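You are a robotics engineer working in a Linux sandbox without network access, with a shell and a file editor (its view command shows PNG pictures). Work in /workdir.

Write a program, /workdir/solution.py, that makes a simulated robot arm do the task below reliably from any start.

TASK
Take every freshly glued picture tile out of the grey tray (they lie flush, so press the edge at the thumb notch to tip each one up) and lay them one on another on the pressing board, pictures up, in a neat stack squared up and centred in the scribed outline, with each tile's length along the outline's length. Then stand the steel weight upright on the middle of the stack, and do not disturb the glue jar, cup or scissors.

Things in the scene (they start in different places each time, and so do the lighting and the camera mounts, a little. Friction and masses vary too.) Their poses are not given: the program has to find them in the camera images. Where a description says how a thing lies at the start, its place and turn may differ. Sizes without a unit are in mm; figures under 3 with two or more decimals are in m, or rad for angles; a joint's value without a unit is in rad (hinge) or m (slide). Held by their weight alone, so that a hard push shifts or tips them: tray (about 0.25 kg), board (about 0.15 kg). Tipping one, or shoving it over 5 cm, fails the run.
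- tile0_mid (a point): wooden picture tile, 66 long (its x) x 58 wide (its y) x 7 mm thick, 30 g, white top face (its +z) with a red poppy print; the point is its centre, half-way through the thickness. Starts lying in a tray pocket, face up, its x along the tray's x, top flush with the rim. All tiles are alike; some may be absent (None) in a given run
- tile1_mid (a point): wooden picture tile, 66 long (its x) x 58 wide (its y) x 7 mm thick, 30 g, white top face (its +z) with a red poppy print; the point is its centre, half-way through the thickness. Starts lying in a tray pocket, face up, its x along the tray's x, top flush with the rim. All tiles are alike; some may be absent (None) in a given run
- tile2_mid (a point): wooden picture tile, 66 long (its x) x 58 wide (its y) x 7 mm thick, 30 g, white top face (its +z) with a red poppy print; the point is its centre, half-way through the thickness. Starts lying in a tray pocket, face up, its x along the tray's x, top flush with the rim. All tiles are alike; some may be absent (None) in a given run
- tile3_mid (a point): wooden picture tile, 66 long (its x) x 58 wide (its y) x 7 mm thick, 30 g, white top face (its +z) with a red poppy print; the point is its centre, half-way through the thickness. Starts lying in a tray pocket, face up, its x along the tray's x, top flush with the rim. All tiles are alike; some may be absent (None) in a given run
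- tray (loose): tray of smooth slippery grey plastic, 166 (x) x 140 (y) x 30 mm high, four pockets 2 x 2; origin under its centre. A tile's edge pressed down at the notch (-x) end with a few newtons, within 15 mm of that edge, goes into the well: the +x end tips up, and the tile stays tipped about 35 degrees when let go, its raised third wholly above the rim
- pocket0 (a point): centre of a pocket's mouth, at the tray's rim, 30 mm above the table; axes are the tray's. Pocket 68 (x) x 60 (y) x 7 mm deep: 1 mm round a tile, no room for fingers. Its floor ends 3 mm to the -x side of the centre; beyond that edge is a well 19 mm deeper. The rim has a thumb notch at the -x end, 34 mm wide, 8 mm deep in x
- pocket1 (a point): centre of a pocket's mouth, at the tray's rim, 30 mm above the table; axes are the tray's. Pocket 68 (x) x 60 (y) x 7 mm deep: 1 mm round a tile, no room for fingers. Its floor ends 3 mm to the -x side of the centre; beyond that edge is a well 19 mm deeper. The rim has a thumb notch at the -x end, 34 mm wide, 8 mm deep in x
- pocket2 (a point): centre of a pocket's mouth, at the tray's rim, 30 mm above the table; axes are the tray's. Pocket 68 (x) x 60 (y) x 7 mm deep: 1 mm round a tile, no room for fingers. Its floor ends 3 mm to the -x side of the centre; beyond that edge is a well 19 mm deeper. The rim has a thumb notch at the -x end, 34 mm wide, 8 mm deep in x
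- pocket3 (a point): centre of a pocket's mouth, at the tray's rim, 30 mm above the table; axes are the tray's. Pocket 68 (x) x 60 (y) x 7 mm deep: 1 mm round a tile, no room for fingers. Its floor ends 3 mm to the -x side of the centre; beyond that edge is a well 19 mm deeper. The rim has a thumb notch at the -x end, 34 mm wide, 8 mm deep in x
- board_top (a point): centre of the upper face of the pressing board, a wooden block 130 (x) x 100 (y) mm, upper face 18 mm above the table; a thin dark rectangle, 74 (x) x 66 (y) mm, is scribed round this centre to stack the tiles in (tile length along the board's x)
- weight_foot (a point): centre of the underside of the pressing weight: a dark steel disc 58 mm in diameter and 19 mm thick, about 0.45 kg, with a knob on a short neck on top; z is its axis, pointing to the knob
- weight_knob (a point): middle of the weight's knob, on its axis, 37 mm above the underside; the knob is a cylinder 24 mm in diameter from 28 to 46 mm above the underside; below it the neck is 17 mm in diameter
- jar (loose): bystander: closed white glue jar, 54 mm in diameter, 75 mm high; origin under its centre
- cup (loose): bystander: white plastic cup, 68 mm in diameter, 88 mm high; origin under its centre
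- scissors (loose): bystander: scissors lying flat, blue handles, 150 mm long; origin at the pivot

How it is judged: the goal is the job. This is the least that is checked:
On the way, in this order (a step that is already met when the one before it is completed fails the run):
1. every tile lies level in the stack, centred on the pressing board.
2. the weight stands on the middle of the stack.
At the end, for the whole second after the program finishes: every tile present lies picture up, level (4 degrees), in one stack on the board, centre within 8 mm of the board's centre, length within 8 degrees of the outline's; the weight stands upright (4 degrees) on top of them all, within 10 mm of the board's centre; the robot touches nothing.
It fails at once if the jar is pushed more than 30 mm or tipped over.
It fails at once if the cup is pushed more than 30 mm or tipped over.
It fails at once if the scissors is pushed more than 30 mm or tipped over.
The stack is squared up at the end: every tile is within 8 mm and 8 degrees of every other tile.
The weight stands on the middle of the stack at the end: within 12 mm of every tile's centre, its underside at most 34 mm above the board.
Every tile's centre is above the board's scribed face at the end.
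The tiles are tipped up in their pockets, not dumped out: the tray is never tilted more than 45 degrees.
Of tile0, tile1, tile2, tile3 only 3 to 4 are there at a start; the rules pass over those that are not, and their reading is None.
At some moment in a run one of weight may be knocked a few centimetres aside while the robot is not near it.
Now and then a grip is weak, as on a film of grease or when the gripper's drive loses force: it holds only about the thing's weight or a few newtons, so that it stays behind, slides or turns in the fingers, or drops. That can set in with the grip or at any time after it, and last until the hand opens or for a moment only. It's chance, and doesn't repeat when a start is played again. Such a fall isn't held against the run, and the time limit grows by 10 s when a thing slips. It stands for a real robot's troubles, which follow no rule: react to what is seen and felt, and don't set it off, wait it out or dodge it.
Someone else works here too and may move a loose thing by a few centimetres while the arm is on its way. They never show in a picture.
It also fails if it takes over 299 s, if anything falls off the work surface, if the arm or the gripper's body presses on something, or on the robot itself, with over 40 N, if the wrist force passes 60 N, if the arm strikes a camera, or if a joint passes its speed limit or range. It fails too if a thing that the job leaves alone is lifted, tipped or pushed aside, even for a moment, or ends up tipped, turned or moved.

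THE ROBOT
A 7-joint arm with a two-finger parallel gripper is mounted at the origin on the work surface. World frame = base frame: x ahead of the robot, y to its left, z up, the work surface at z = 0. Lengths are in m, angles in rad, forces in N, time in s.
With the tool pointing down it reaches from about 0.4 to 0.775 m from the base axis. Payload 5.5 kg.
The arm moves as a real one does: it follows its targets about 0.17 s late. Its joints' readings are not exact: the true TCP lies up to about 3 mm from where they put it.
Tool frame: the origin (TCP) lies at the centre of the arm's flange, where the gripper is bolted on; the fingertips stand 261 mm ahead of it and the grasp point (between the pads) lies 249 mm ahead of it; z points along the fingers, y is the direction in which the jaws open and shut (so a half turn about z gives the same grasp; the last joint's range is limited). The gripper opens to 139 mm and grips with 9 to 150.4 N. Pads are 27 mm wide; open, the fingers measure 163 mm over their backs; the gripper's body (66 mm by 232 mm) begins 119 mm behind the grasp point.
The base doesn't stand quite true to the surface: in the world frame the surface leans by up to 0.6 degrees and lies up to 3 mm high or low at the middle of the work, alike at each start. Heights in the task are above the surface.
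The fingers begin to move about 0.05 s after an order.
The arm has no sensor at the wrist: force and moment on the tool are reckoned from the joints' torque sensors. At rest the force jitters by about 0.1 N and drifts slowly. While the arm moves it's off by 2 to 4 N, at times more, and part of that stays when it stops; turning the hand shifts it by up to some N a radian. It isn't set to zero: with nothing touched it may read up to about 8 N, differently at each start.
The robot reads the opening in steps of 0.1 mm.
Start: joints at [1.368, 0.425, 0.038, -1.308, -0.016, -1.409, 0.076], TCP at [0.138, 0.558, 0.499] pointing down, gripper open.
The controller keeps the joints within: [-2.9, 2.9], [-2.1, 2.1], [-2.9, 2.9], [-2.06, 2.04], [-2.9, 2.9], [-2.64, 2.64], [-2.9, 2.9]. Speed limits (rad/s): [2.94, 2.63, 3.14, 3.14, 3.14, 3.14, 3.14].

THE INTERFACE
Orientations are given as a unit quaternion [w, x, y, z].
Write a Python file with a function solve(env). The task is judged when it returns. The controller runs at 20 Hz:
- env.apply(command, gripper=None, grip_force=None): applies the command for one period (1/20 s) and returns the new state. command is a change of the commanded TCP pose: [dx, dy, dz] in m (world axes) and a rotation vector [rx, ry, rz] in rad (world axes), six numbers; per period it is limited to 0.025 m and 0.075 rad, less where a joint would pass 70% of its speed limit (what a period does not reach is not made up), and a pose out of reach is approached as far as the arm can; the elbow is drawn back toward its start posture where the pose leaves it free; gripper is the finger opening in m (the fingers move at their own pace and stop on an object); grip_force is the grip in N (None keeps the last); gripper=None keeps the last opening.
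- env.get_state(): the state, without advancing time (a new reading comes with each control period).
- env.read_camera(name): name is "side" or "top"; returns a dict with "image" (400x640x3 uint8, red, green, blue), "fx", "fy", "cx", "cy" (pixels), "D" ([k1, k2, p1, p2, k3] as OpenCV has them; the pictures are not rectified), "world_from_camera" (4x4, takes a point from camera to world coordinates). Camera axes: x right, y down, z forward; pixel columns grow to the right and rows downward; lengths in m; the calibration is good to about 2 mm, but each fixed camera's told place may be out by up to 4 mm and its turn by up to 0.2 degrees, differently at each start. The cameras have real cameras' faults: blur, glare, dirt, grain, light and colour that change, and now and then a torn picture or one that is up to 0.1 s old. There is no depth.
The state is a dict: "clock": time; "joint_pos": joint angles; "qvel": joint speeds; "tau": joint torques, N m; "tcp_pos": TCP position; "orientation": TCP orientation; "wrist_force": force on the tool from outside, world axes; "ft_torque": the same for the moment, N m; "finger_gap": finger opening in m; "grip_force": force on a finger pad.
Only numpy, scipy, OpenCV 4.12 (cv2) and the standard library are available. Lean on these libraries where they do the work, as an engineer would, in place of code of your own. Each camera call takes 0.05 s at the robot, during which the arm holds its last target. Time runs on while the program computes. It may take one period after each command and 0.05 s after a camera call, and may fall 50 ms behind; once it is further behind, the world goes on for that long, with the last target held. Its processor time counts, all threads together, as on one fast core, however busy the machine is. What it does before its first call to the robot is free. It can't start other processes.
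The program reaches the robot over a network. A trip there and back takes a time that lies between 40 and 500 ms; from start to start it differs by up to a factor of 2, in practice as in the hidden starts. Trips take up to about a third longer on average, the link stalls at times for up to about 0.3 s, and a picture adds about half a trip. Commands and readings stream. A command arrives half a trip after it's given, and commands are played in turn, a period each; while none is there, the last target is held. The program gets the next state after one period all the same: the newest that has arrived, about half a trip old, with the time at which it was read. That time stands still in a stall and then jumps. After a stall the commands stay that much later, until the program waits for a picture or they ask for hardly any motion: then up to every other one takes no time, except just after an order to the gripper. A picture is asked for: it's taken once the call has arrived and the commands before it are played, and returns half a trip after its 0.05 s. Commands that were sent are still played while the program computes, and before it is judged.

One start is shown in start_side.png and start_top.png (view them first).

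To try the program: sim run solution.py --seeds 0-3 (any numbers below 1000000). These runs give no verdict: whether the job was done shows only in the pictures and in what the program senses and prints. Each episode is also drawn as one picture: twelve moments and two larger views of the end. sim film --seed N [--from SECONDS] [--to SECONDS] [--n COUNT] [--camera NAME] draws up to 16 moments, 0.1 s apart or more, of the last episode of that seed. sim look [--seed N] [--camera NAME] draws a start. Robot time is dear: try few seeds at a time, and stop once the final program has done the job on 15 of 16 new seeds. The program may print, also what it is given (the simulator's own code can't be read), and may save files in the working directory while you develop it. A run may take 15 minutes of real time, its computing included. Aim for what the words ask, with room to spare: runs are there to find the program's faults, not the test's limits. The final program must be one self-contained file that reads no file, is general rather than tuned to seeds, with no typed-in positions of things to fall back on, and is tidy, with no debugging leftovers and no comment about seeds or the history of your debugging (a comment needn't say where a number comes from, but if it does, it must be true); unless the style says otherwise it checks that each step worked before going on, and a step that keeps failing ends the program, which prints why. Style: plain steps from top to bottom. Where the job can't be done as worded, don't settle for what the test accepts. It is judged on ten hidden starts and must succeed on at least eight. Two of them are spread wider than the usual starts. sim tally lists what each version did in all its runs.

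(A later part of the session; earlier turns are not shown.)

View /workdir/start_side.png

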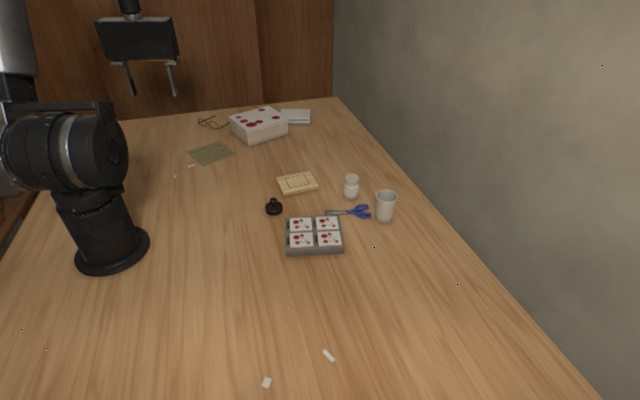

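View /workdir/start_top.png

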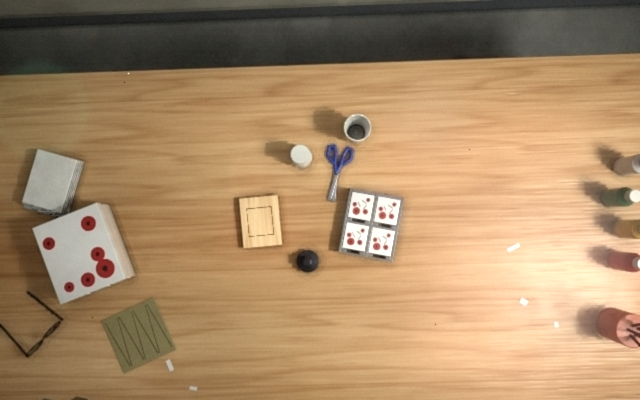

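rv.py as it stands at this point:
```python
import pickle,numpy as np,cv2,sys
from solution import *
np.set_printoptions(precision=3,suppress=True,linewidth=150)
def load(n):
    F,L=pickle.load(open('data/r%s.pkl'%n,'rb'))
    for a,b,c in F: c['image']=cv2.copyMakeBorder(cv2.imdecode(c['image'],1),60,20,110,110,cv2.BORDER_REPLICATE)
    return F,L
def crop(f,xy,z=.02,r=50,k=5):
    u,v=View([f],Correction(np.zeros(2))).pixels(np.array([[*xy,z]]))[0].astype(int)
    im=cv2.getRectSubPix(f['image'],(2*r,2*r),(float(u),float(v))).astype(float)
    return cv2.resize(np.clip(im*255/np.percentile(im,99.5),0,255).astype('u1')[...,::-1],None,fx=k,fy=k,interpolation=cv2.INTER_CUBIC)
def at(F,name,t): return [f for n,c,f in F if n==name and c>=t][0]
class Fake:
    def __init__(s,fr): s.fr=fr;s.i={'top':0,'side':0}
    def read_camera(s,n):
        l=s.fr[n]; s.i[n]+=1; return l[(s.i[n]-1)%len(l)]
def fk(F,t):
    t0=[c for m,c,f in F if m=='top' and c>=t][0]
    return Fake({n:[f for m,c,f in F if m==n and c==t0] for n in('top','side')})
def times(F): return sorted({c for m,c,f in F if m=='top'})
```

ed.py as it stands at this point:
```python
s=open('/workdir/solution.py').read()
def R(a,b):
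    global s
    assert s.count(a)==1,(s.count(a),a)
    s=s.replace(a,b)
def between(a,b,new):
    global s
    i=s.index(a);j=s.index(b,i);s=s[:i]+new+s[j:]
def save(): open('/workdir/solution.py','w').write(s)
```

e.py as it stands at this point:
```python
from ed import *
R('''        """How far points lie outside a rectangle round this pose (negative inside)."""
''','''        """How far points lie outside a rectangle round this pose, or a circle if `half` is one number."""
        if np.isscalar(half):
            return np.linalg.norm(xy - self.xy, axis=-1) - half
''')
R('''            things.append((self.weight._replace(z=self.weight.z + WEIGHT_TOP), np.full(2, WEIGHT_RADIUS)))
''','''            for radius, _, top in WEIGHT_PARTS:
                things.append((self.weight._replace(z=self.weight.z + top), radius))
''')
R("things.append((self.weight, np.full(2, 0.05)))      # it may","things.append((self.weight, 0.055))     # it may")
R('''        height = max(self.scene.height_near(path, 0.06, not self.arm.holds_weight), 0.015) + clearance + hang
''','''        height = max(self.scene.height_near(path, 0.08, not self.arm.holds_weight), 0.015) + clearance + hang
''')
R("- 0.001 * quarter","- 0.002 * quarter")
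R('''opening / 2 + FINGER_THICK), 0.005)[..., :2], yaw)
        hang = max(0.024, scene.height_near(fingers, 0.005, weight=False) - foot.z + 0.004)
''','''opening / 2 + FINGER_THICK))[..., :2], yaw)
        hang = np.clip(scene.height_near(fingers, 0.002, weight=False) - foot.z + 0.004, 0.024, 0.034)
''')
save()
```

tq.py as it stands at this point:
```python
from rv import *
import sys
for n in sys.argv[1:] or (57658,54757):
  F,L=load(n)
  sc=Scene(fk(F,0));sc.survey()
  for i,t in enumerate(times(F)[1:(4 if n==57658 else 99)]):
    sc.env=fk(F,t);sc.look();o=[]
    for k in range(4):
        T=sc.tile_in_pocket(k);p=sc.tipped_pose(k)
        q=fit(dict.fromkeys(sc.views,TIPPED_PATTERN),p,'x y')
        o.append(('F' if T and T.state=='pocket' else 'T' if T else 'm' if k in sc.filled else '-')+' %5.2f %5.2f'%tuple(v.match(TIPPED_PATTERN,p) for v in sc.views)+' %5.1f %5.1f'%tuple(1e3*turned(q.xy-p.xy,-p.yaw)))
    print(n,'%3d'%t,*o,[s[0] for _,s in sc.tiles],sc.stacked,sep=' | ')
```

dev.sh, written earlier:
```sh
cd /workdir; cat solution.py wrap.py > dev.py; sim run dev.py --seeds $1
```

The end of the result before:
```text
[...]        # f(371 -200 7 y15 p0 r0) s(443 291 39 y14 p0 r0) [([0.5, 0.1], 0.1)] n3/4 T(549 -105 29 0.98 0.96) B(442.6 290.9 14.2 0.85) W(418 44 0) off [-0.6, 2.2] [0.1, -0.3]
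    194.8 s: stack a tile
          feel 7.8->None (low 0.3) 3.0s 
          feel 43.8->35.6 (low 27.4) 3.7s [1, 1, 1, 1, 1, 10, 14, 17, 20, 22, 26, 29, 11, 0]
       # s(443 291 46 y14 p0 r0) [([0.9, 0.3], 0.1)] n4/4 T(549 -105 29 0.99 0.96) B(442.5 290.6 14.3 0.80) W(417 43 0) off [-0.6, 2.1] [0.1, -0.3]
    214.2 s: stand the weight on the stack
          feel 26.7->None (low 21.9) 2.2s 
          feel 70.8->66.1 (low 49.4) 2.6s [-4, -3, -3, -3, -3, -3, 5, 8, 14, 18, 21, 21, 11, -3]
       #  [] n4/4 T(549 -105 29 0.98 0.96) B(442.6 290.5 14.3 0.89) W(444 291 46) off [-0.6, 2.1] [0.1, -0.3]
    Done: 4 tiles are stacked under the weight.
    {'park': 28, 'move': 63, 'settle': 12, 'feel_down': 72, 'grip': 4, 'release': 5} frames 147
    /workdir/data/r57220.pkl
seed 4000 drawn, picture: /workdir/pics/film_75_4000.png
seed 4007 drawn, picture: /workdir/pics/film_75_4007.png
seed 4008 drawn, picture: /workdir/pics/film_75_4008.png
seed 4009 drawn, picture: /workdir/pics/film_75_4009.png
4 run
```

```bash
cd /workdir && cat > tg.py <<'E'
from rv import *
F,L=load(58047)
sc=Scene(fk(F,0));sc.survey()
T=times(F)
for t in T[1:4]: sc.env=fk(F,t);sc.look()
print(T[:6],sc.board,sc.weight)
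fr=[(c,f) for n,c,f in F if n=='side' and T[3]<c<T[4]]
print([c for c,f in fr])
ims=[crop([f for n,c,f in F if n=='side' and c==T[3]][0],sc.board.xy,r=45)]
for c,f in fr[1:]:
    st=[s for s in L if s['clock']==c][-1]
    a=Arm.__new__(Arm);a.state=st;a.tip,a.rotation=a.measured();a.held=.058
    level=Pose(*sc.board[:4]);pattern=sc.side.cut_out('edges',level,BOARD)
    ims.append(crop(f,sc.board.xy,r=45))
    for b in (0,1,2):
        v=View([f],sc.shifts['side'])
        for k in a.finger_boxes(): v.blank(k)
        if b==1: v.blank(sc.weight.place(box_corners((-.029,-.029,0),(.029,.029,.046))))
        if b==2:
            for r,z0,z1 in WEIGHT_PARTS: v.blank(sc.weight.place(box_corners((-r,-r,z0),(r,r,z1))))
        p,m=follow({v:pattern},level);print(c,b,(p.xy-level.xy)*1e3,m,v.match(pattern,level),v.match(pattern,Pose(.5887,.1416,.018,-21.5*DEG)))
cv2.imwrite('z.png',np.hstack(ims))
E
python tg.py
```

View /workdir/z.png

```text
[1.8833, 22.4, 32.6417, 45.1667, 68.0417, 84.5333] Pose(x=np.float64(0.5604941687344452), y=np.float64(0.14342926343116746), z=np.float64(0.018), yaw=np.float64(-0.35260033208120567), pitch=np.float64(0.0), roll=np.float64(0.0)) Pose(x=np.float64(0.5200255441150842), y=np.float64(0.0702605564513892), z=np.float64(0.0), yaw=np.float64(0.0), pitch=np.float64(0.0), roll=np.float64(0.0))
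[48.95, 58.7167, 58.7167]
58.7167 0 [-6.375  3.266] 0.6082568480067446 0.4946212617592762 0.4143463146570942
58.7167 1 [27.199 -4.251] 0.6143097801350097 0.04719484747444209 0.5949646717795155
58.7167 2 [27.913 -2.909] 0.5308584316206212 0.19389372445034775 0.5195969935601118
58.7167 0 [-6.521  3.288] 0.6068739407691494 0.4882167853343213 0.4131238701527845
58.7167 1 [27.119 -4.311] 0.6137170058855822 0.03838242417347627 0.5919100262216449
58.7167 2 [27.862 -2.944] 0.5314176772375019 0.1857685080419441 0.5182573511767218
```

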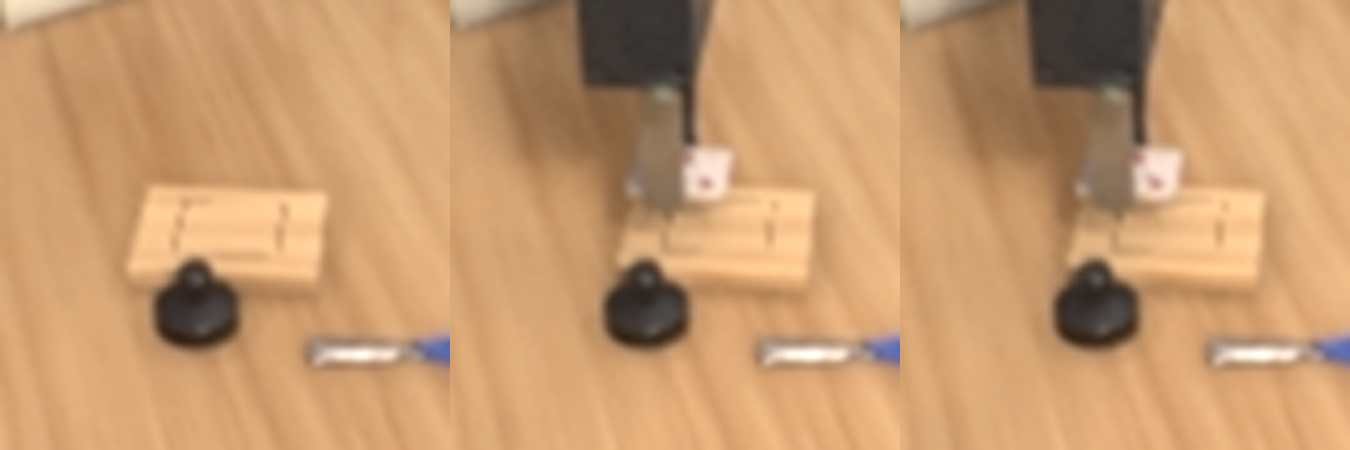

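```bash
cd /workdir && cat > e.py <<'E'
from ed import *
R('''        for _ in range(2):
            view = self.scene.photograph("side", 1)
            for corners in self.arm.finger_boxes():
                view.blank(corners - (self.for_arm(pose.xy, 0) - [*pose.xy, 0]))
''','''        bodies = [corners - (self.for_arm(pose.xy, 0) - [*pose.xy, 0]) for corners in self.arm.finger_boxes()]
        if np.linalg.norm(self.scene.weight.xy - pose.xy) > WEIGHT_RADIUS:
            bodies.append(self.scene.weight.place(WEIGHT_BOX))
        for _ in range(2):
            view = self.scene.photograph("side", 1)
            for corners in bodies:
                view.blank(corners)
''')
R('''TILE_PATTERN, TIPPED_PATTERN, BOARD_PATTERN = tile_pattern(), tipped_pattern(), board_pattern()
''','''TILE_PATTERN, TIPPED_PATTERN, BOARD_PATTERN = tile_pattern(), tipped_pattern(), board_pattern()
WEIGHT_BOX = box_corners((-WEIGHT_RADIUS, -WEIGHT_RADIUS, 0), (WEIGHT_RADIUS, WEIGHT_RADIUS, WEIGHT_TOP))
''')
save()
E
python e.py && awk 'length>110' solution.py; for r in 5000-5003 5004-5007; do sim run solution.py --seeds $r 2>&1 | tee -a val.log | grep -vE "s: (tip up|lay a|stack a)|printed:"; done
```

```text
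seed 5000: ran (214.08 s, 15.28 s of it while the program computed)
  peaks (forces smoothed over 0.04 s; joint_speed as a share of its limit): {'wrist_N': 34.13, 'joint_speed': 0.65}; upsets: ['weight knocked at 8.8 s', 'board was moved 32 mm at 44.3 s']
             the stack is not felt
    196.1 s: stand the weight on the stack
    Done: 4 tiles are stacked under the weight.
seed 5001: ran (187.36 s, 13.06 s of it while the program computed)
  peaks (forces smoothed over 0.04 s; joint_speed as a share of its limit): {'wrist_N': 26.04, 'joint_speed': 0.42}; upsets: ['weight knocked at 32.1 s']
             it slipped out of the fingers
    169.9 s: stand the weight on the stack
    Done: 3 tiles are stacked under the weight.
seed 5002: ran (205.66 s, 14.4 s of it while the program computed)
  peaks (forces smoothed over 0.04 s; joint_speed as a share of its limit): {'wrist_N': 38.59, 'joint_speed': 0.42}; upsets: ['board was moved 31 mm at 33.0 s', 'weight knocked at 48.6 s']
             the stack is not felt
    186.2 s: stand the weight on the stack
    Done: 4 tiles are stacked under the weight.
seed 5003: ran (155.17 s, 11.67 s of it while the program computed)
  peaks (forces smoothed over 0.04 s; joint_speed as a share of its limit): {'wrist_N': 30.54, 'joint_speed': 0.4}; upsets: ['weight knocked at 12.0 s', 'board was moved 25 mm at 45.1 s']
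    137.9 s: stand the weight on the stack
    Done: 3 tiles are stacked under the weight.
seed 5000 drawn, picture: /workdir/pics/film_79_5000.png
seed 5001 drawn, picture: /workdir/pics/film_79_5001.png
seed 5002 drawn, picture: /workdir/pics/film_79_5002.png
seed 5003 drawn, picture: /workdir/pics/film_79_5003.png
4 run
seed 5004: ran (215.16 s, 15.25 s of it while the program computed)
  peaks (forces smoothed over 0.04 s; joint_speed as a share of its limit): {'wrist_N': 29.46, 'joint_speed': 0.4}; upsets: ['weight knocked at 45.4 s']
             it slipped out of the fingers
    196.7 s: stand the weight on the stack
    Done: 4 tiles are stacked under the weight.
seed 5005: ran (230.21 s, 14.21 s of it while the program computed)
  peaks (forces smoothed over 0.04 s; joint_speed as a share of its limit): {'wrist_N': 29.99, 'joint_speed': 0.52}; upsets: ['weight knocked at 31.8 s']
    209.4 s: stand the weight on the stack
    Done: 4 tiles are stacked under the weight.
seed 5006: ran (200.35 s, 13.78 s of it while the program computed)
  peaks (forces smoothed over 0.04 s; joint_speed as a share of its limit): {'wrist_N': 32.38, 'joint_speed': 0.44}
    182.0 s: stand the weight on the stack
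    Done: 4 tiles are stacked under the weight.
seed 5007: ran (225.72 s, 14.18 s of it while the program computed)
  peaks (forces smoothed over 0.04 s; joint_speed as a share of its limit): {'wrist_N': 35.52, 'joint_speed': 0.45}
    205.6 s: stand the weight on the stack
    Done: 4 tiles are stacked under the weight.
seed 5004 drawn, picture: /workdir/pics/film_83_5004.png
seed 5005 drawn, picture: /workdir/pics/film_83_5005.png
seed 5006 drawn, picture: /workdir/pics/film_83_5006.png
seed 5007 drawn, picture: /workdir/pics/film_83_5007.png
4 run
```

```bash
cd /workdir && for r in 5008-5011 5012-5015; do sim run solution.py --seeds $r 2>&1 | tee -a val.log | grep -vE "s: (tip up|lay a|stack a)|printed:"; done
```

```text
seed 5008: ran (211.91 s, 14.33 s of it while the program computed)
  peaks (forces smoothed over 0.04 s; joint_speed as a share of its limit): {'wrist_N': 33.81, 'joint_speed': 0.41}; upsets: ['weight knocked at 48.2 s']
    193.6 s: stand the weight on the stack
    Done: 4 tiles are stacked under the weight.
seed 5009: ran (170.4 s, 11.53 s of it while the program computed)
  peaks (forces smoothed over 0.04 s; joint_speed as a share of its limit): {'wrist_N': 31.11, 'joint_speed': 0.42}; upsets: ['board was moved 29 mm at 6.5 s', 'weight knocked at 59.1 s']
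    150.4 s: stand the weight on the stack
    Done: 3 tiles are stacked under the weight.
seed 5010: ran (196.95 s, 15.41 s of it while the program computed)
  peaks (forces smoothed over 0.04 s; joint_speed as a share of its limit): {'wrist_N': 30.42, 'joint_speed': 0.44}; upsets: ['board was moved 34 mm at 36.4 s']
             the fingers closed to 42 mm
             the fingers closed to 42 mm
             the fingers closed to 42 mm
             the fingers closed to 42 mm
             the fingers closed to 42 mm
    Stopped: could not lay a tile level in 6 tries.
seed 5011: ran (163.03 s, 11.54 s of it while the program computed)
  peaks (forces smoothed over 0.04 s; joint_speed as a share of its limit): {'wrist_N': 34.07, 'joint_speed': 0.4}; upsets: ['weight knocked at 12.9 s']
    143.8 s: stand the weight on the stack
    Done: 3 tiles are stacked under the weight.
seed 5008 drawn, picture: /workdir/pics/film_87_5008.png
seed 5009 drawn, picture: /workdir/pics/film_87_5009.png
seed 5010 drawn, picture: /workdir/pics/film_87_5010.png
seed 5011 drawn, picture: /workdir/pics/film_87_5011.png
4 run
seed 5012: ran (187.62 s, 11.0 s of it while the program computed)
  peaks (forces smoothed over 0.04 s; joint_speed as a share of its limit): {'wrist_N': 31.91, 'joint_speed': 0.43}; upsets: ['weight knocked at 17.1 s']
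    165.2 s: stand the weight on the stack
    Done: 3 tiles are stacked under the weight.
seed 5013: ran (166.05 s, 11.34 s of it while the program computed)
  peaks (forces smoothed over 0.04 s; joint_speed as a share of its limit): {'wrist_N': 27.62, 'joint_speed': 0.42}; upsets: ['board was moved 25 mm at 32.2 s']
    147.8 s: stand the weight on the stack
    Done: 3 tiles are stacked under the weight.
seed 5014: ran (220.5 s, 15.38 s of it while the program computed)
  peaks (forces smoothed over 0.04 s; joint_speed as a share of its limit): {'wrist_N': 30.15, 'joint_speed': 0.43}
    190.1 s: stand the weight on the stack
             it slipped out of the fingers
    200.6 s: stand the weight on the stack
    Done: 4 tiles are stacked under the weight.
seed 5015: ran (222.27 s, 14.76 s of it while the program computed)
  peaks (forces smoothed over 0.04 s; joint_speed as a share of its limit): {'wrist_N': 29.32, 'joint_speed': 0.49}; upsets: ['weight knocked at 45.3 s', 'board was moved 31 mm at 45.3 s']
    202.8 s: stand the weight on the stack
    Done: 4 tiles are stacked under the weight.
seed 5012 drawn, picture: /workdir/pics/film_91_5012.png
seed 5013 drawn, picture: /workdir/pics/film_91_5013.png
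seed 5014 drawn, picture: /workdir/pics/film_91_5014.png
seed 5015 drawn, picture: /workdir/pics/film_91_5015.png
4 run
```

```bash
cd /workdir && cp solution.py v19.py; awk '/^seed 5010: ran/,/^seed 5011: ran/' val.log; sim film --seed 5010 --from 128 --to 158 --n 16 --camera side
```

View /workdir/pics/film_87_5010.png

```text
seed 5010: ran (196.95 s, 15.41 s of it while the program computed)
  peaks (forces smoothed over 0.04 s; joint_speed as a share of its limit): {'wrist_N': 30.42, 'joint_speed': 0.44}; upsets: ['board was moved 34 mm at 36.4 s']
  printed:
      1.9 s: tip up a tile
     24.1 s: lay a tile level
     40.6 s: stack a tile
     61.5 s: tip up a tile
     73.3 s: lay a tile level
     88.8 s: stack a tile
    109.6 s: tip up a tile
    123.5 s: lay a tile level
    140.2 s: lay a tile level
             the fingers closed to 42 mm
    150.8 s: lay a tile level
             the fingers closed to 42 mm
    161.3 s: lay a tile level
             the fingers closed to 42 mm
    171.8 s: lay a tile level
             the fingers closed to 42 mm
    182.5 s: lay a tile level
             the fingers closed to 42 mm
    Stopped: could not lay a tile level in 6 tries.
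seed 5011: ran (163.03 s, 11.54 s of it while the program computed)
picture: /workdir/pics/part_1_5010.png
```

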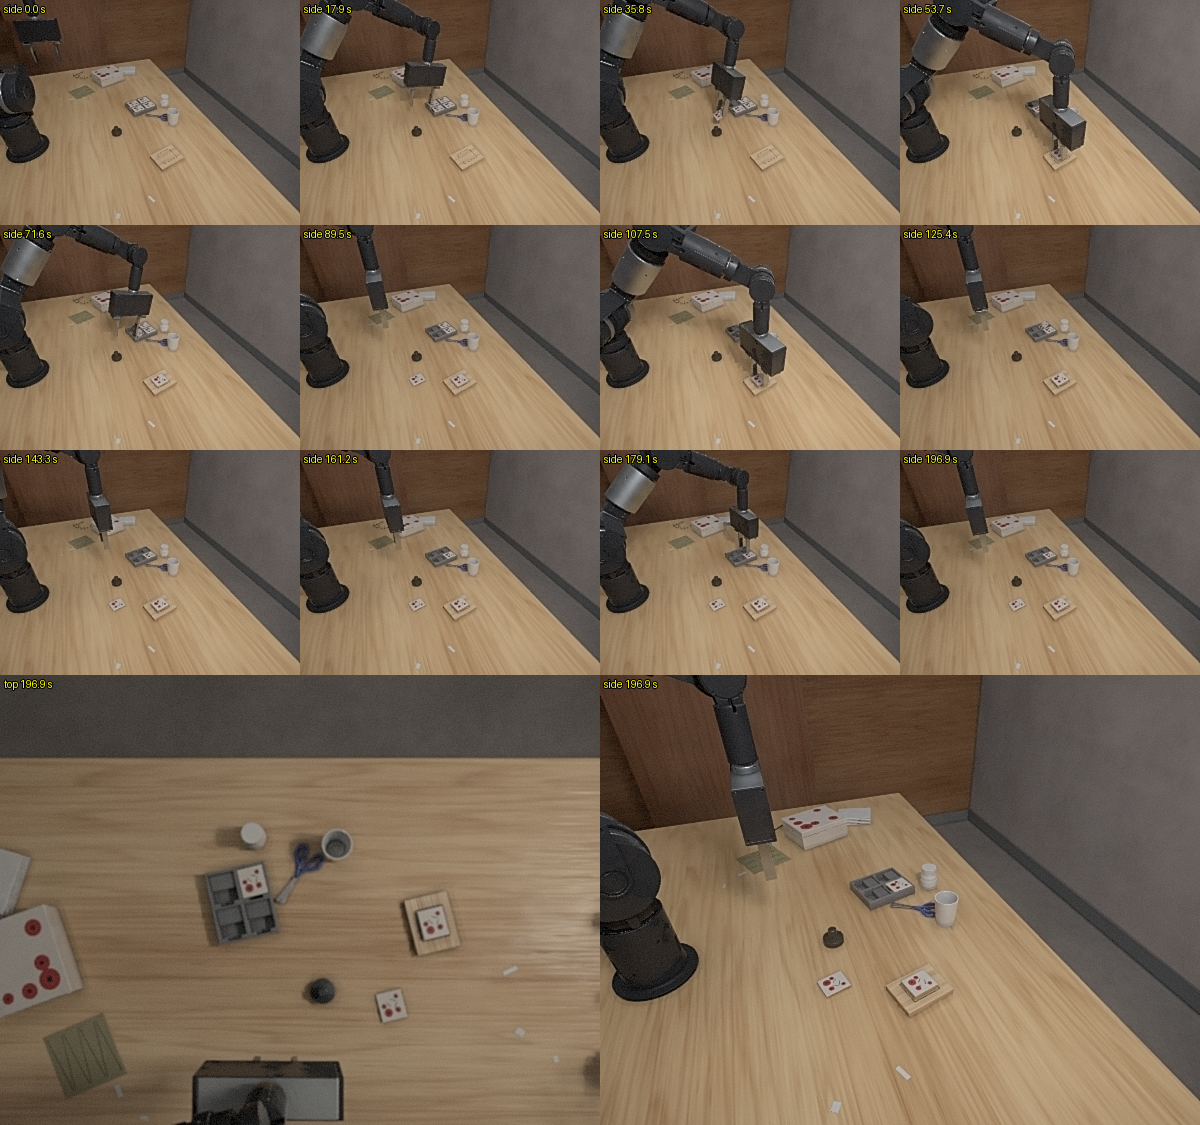

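```bash
cd /workdir && sh dev.sh 5010 2>&1 | grep -v "^      feel" | cut -c1-200 | tee o.txt | tail -32; python tq.py $(grep -o 'r[0-9]*.pkl' o.txt | tr -dc 0-9)
```

```text
       # p p s(610 -301 32 y15 p0 r0) [([0.2, -0.1], 0.6)] n2/4 T(652 134 13 0.98 0.98) B(610.2 -300.6 14.0 0.96) W(453 -48 0) off [-0.8, 3.4] [-1.3, 5.3]
    109.5 s: tip up a tile
          feel 45.4->33.4 (low 28.9) 4.9s [6, 8, 10, 10, 11, 12, 13, 14, 16, 13, 7, 3, 1, 0]
       # p a(680 175 29 y13 p-37 r0) s(610 -301 32 y15 p0 r0) [([0.2, 0.1], 0.6)] n2/4 T(653 134 13 0.98 0.97) B(610.2 -300.8 14.0 0.97) W(453 -48 0) off [-0.8, 3.4] [-1.3, 5.3]
    123.2 s: lay a tile level
          feel 32.5->None (low 28.0) 2.1s 
       # p a(679 175 29 y13 p-37 r0) f(421 -210 7 y14 p0 r0) s(611 -302 25 y15 p0 r0) [([-0.1, -1.5], 0.5)] n1/4 T(652 134 13 0.98 0.98) B(610.2 -300.7 14.1 0.97) W(453 -49 0) off [-0.8, 3.4] [-1.3, 5
    139.8 s: lay a tile level
          feel 32.5->None (low 28.0) 2.1s 
             the fingers closed to 42 mm
       # p a(679 175 29 y13 p-37 r0) f(421 -210 7 y14 p0 r0) s(611 -302 25 y15 p0 r0) [([-0.1, -1.5], 0.6)] n1/4 T(652 134 13 0.98 0.98) B(610.2 -300.7 14.0 0.97) W(453 -49 0) off [-0.8, 3.4] [-1.3, 5
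    150.3 s: lay a tile level
          feel 32.5->None (low 28.0) 2.2s 
             the fingers closed to 42 mm
       # p a(679 175 29 y13 p-37 r0) f(421 -210 7 y14 p0 r0) s(611 -302 25 y15 p0 r0) [([-0.1, -1.6], 0.6)] n1/4 T(652 134 13 0.99 0.98) B(610.2 -300.6 14.0 0.97) W(453 -49 0) off [-0.8, 3.4] [-1.3, 5
    161.0 s: lay a tile level
          feel 32.5->None (low 28.0) 2.2s 
             the fingers closed to 42 mm
       # p a(679 175 29 y13 p-37 r0) f(421 -210 7 y14 p0 r0) s(611 -302 25 y15 p0 r0) [([-0.0, -1.5], 0.6)] n1/4 T(652 134 13 0.98 0.98) B(610.2 -300.7 14.0 0.97) W(453 -49 0) off [-0.8, 3.4] [-1.3, 5
    171.6 s: lay a tile level
          feel 32.5->None (low 28.0) 2.2s 
             the fingers closed to 42 mm
       # p a(679 175 29 y13 p-37 r0) f(421 -210 7 y14 p0 r0) s(611 -302 25 y15 p0 r0) [([-0.1, -1.5], 0.6)] n1/4 T(652 134 13 0.98 0.98) B(610.2 -300.7 14.0 0.97) W(453 -49 0) off [-0.8, 3.4] [-1.3, 5
    182.2 s: lay a tile level
          feel 32.5->None (low 28.0) 2.2s 
             the fingers closed to 42 mm
       # p a(679 175 29 y13 p-37 r0) f(421 -210 7 y14 p0 r0) s(610 -302 25 y15 p0 r0) [([-0.1, -1.3], 0.6)] n1/4 T(652 134 13 0.98 0.98) B(610.2 -300.9 14.0 0.95) W(453 -49 0) off [-0.8, 3.4] [-1.3, 5
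    Stopped: could not lay a tile level in 6 tries.
    {'park': 31, 'move': 51, 'settle': 11, 'feel_down': 55, 'grip': 6, 'release': 5} frames 75
    /workdir/data/r57572.pkl
seed 5010 drawn, picture: /workdir/pics/film_92_5010.png
1 run
57572 |  24 | F  0.49  0.26   8.3   1.8 | T  0.92  0.80   0.9  -0.1 | F  0.46  0.26   7.2   0.4 | F  0.43  0.10   7.6   0.1 | ['p', 'a', 'p', 'p'] | 0
57572 |  40 | F  0.46  0.26   8.7   0.2 | - -0.28 -0.34  12.6  12.1 | F  0.51  0.27   6.8   0.6 | F  0.46  0.11   7.4   0.1 | ['p', 'p', 'p', 'f'] | 0
57572 |  61 | F  0.45  0.27   8.4   0.2 | - -0.32 -0.32  10.4  -1.3 | F  0.50  0.28   6.7   0.6 | F  0.46  0.12   7.2   0.2 | ['p', 'p', 'p', 's'] | 1
57572 |  73 | T  0.91  0.82   0.6  -0.8 | - -0.25 -0.32  15.9  12.0 | F  0.47  0.28   7.0   0.7 | F  0.45  0.13   7.3   0.3 | ['a', 'p', 'p', 's'] | 1
57572 |  88 | - -0.22 -0.34   4.2   6.3 | - -0.26 -0.31  11.4  -0.6 | F  0.48  0.28   6.9   0.5 | F  0.44  0.13   7.5   0.2 | ['p', 'p', 'f', 's'] | 1
57572 | 109 | - -0.39 -0.33   1.5 -29.3 | - -0.21 -0.30  13.1   9.5 | F  0.48  0.27   6.8   0.7 | F  0.45  0.12   7.3   0.4 | ['p', 'p', 's'] | 2
57572 | 123 | - -0.18 -0.40   1.1   0.1 | - -0.23 -0.28  13.5  -0.2 | F  0.50  0.27   6.9   0.3 | T  0.91  0.77   0.3  -1.1 | ['p', 'a', 's'] | 2
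57572 | 139 | - -0.27 -0.27   4.8  -1.2 | - -0.21 -0.31  16.1  10.7 | F  0.48  0.28   7.0   0.7 | T  0.58 -0.24   3.1  -0.7 | ['p', 'a', 'f', 's'] | 1
57572 | 150 | - -0.14 -0.34   3.7  -0.2 | - -0.20 -0.30  14.5  -4.6 | F  0.49  0.28   7.0   0.7 | T  0.54 -0.23   4.1  -2.0 | ['p', 'a', 'f', 's'] | 1
57572 | 161 | - -0.27 -0.26   9.5   7.8 | - -0.19 -0.28  15.1  -3.9 | F  0.48  0.28   6.9   0.6 | T  0.54 -0.23   3.0  -1.0 | ['p', 'a', 'f', 's'] | 1
57572 | 171 | - -0.28 -0.38  -2.8 -20.9 | - -0.22 -0.30  14.2   9.2 | F  0.49  0.28   7.0   0.7 | T  0.56 -0.23   3.0  -3.8 | ['p', 'a', 'f', 's'] | 1
57572 | 182 | - -0.40 -0.39  -2.4 -31.0 | - -0.22 -0.30  15.1   9.6 | F  0.48  0.27   7.1   0.6 | T  0.53 -0.22   3.2  -2.6 | ['p', 'a', 'f', 's'] | 1
57572 | 192 | - -0.31 -0.34   7.4  -1.7 | - -0.19 -0.30  16.2  10.7 | F  0.51  0.28   6.9   0.6 | T  0.56 -0.25   3.2  -0.8 | ['p', 'a', 'f', 's'] | 1
```

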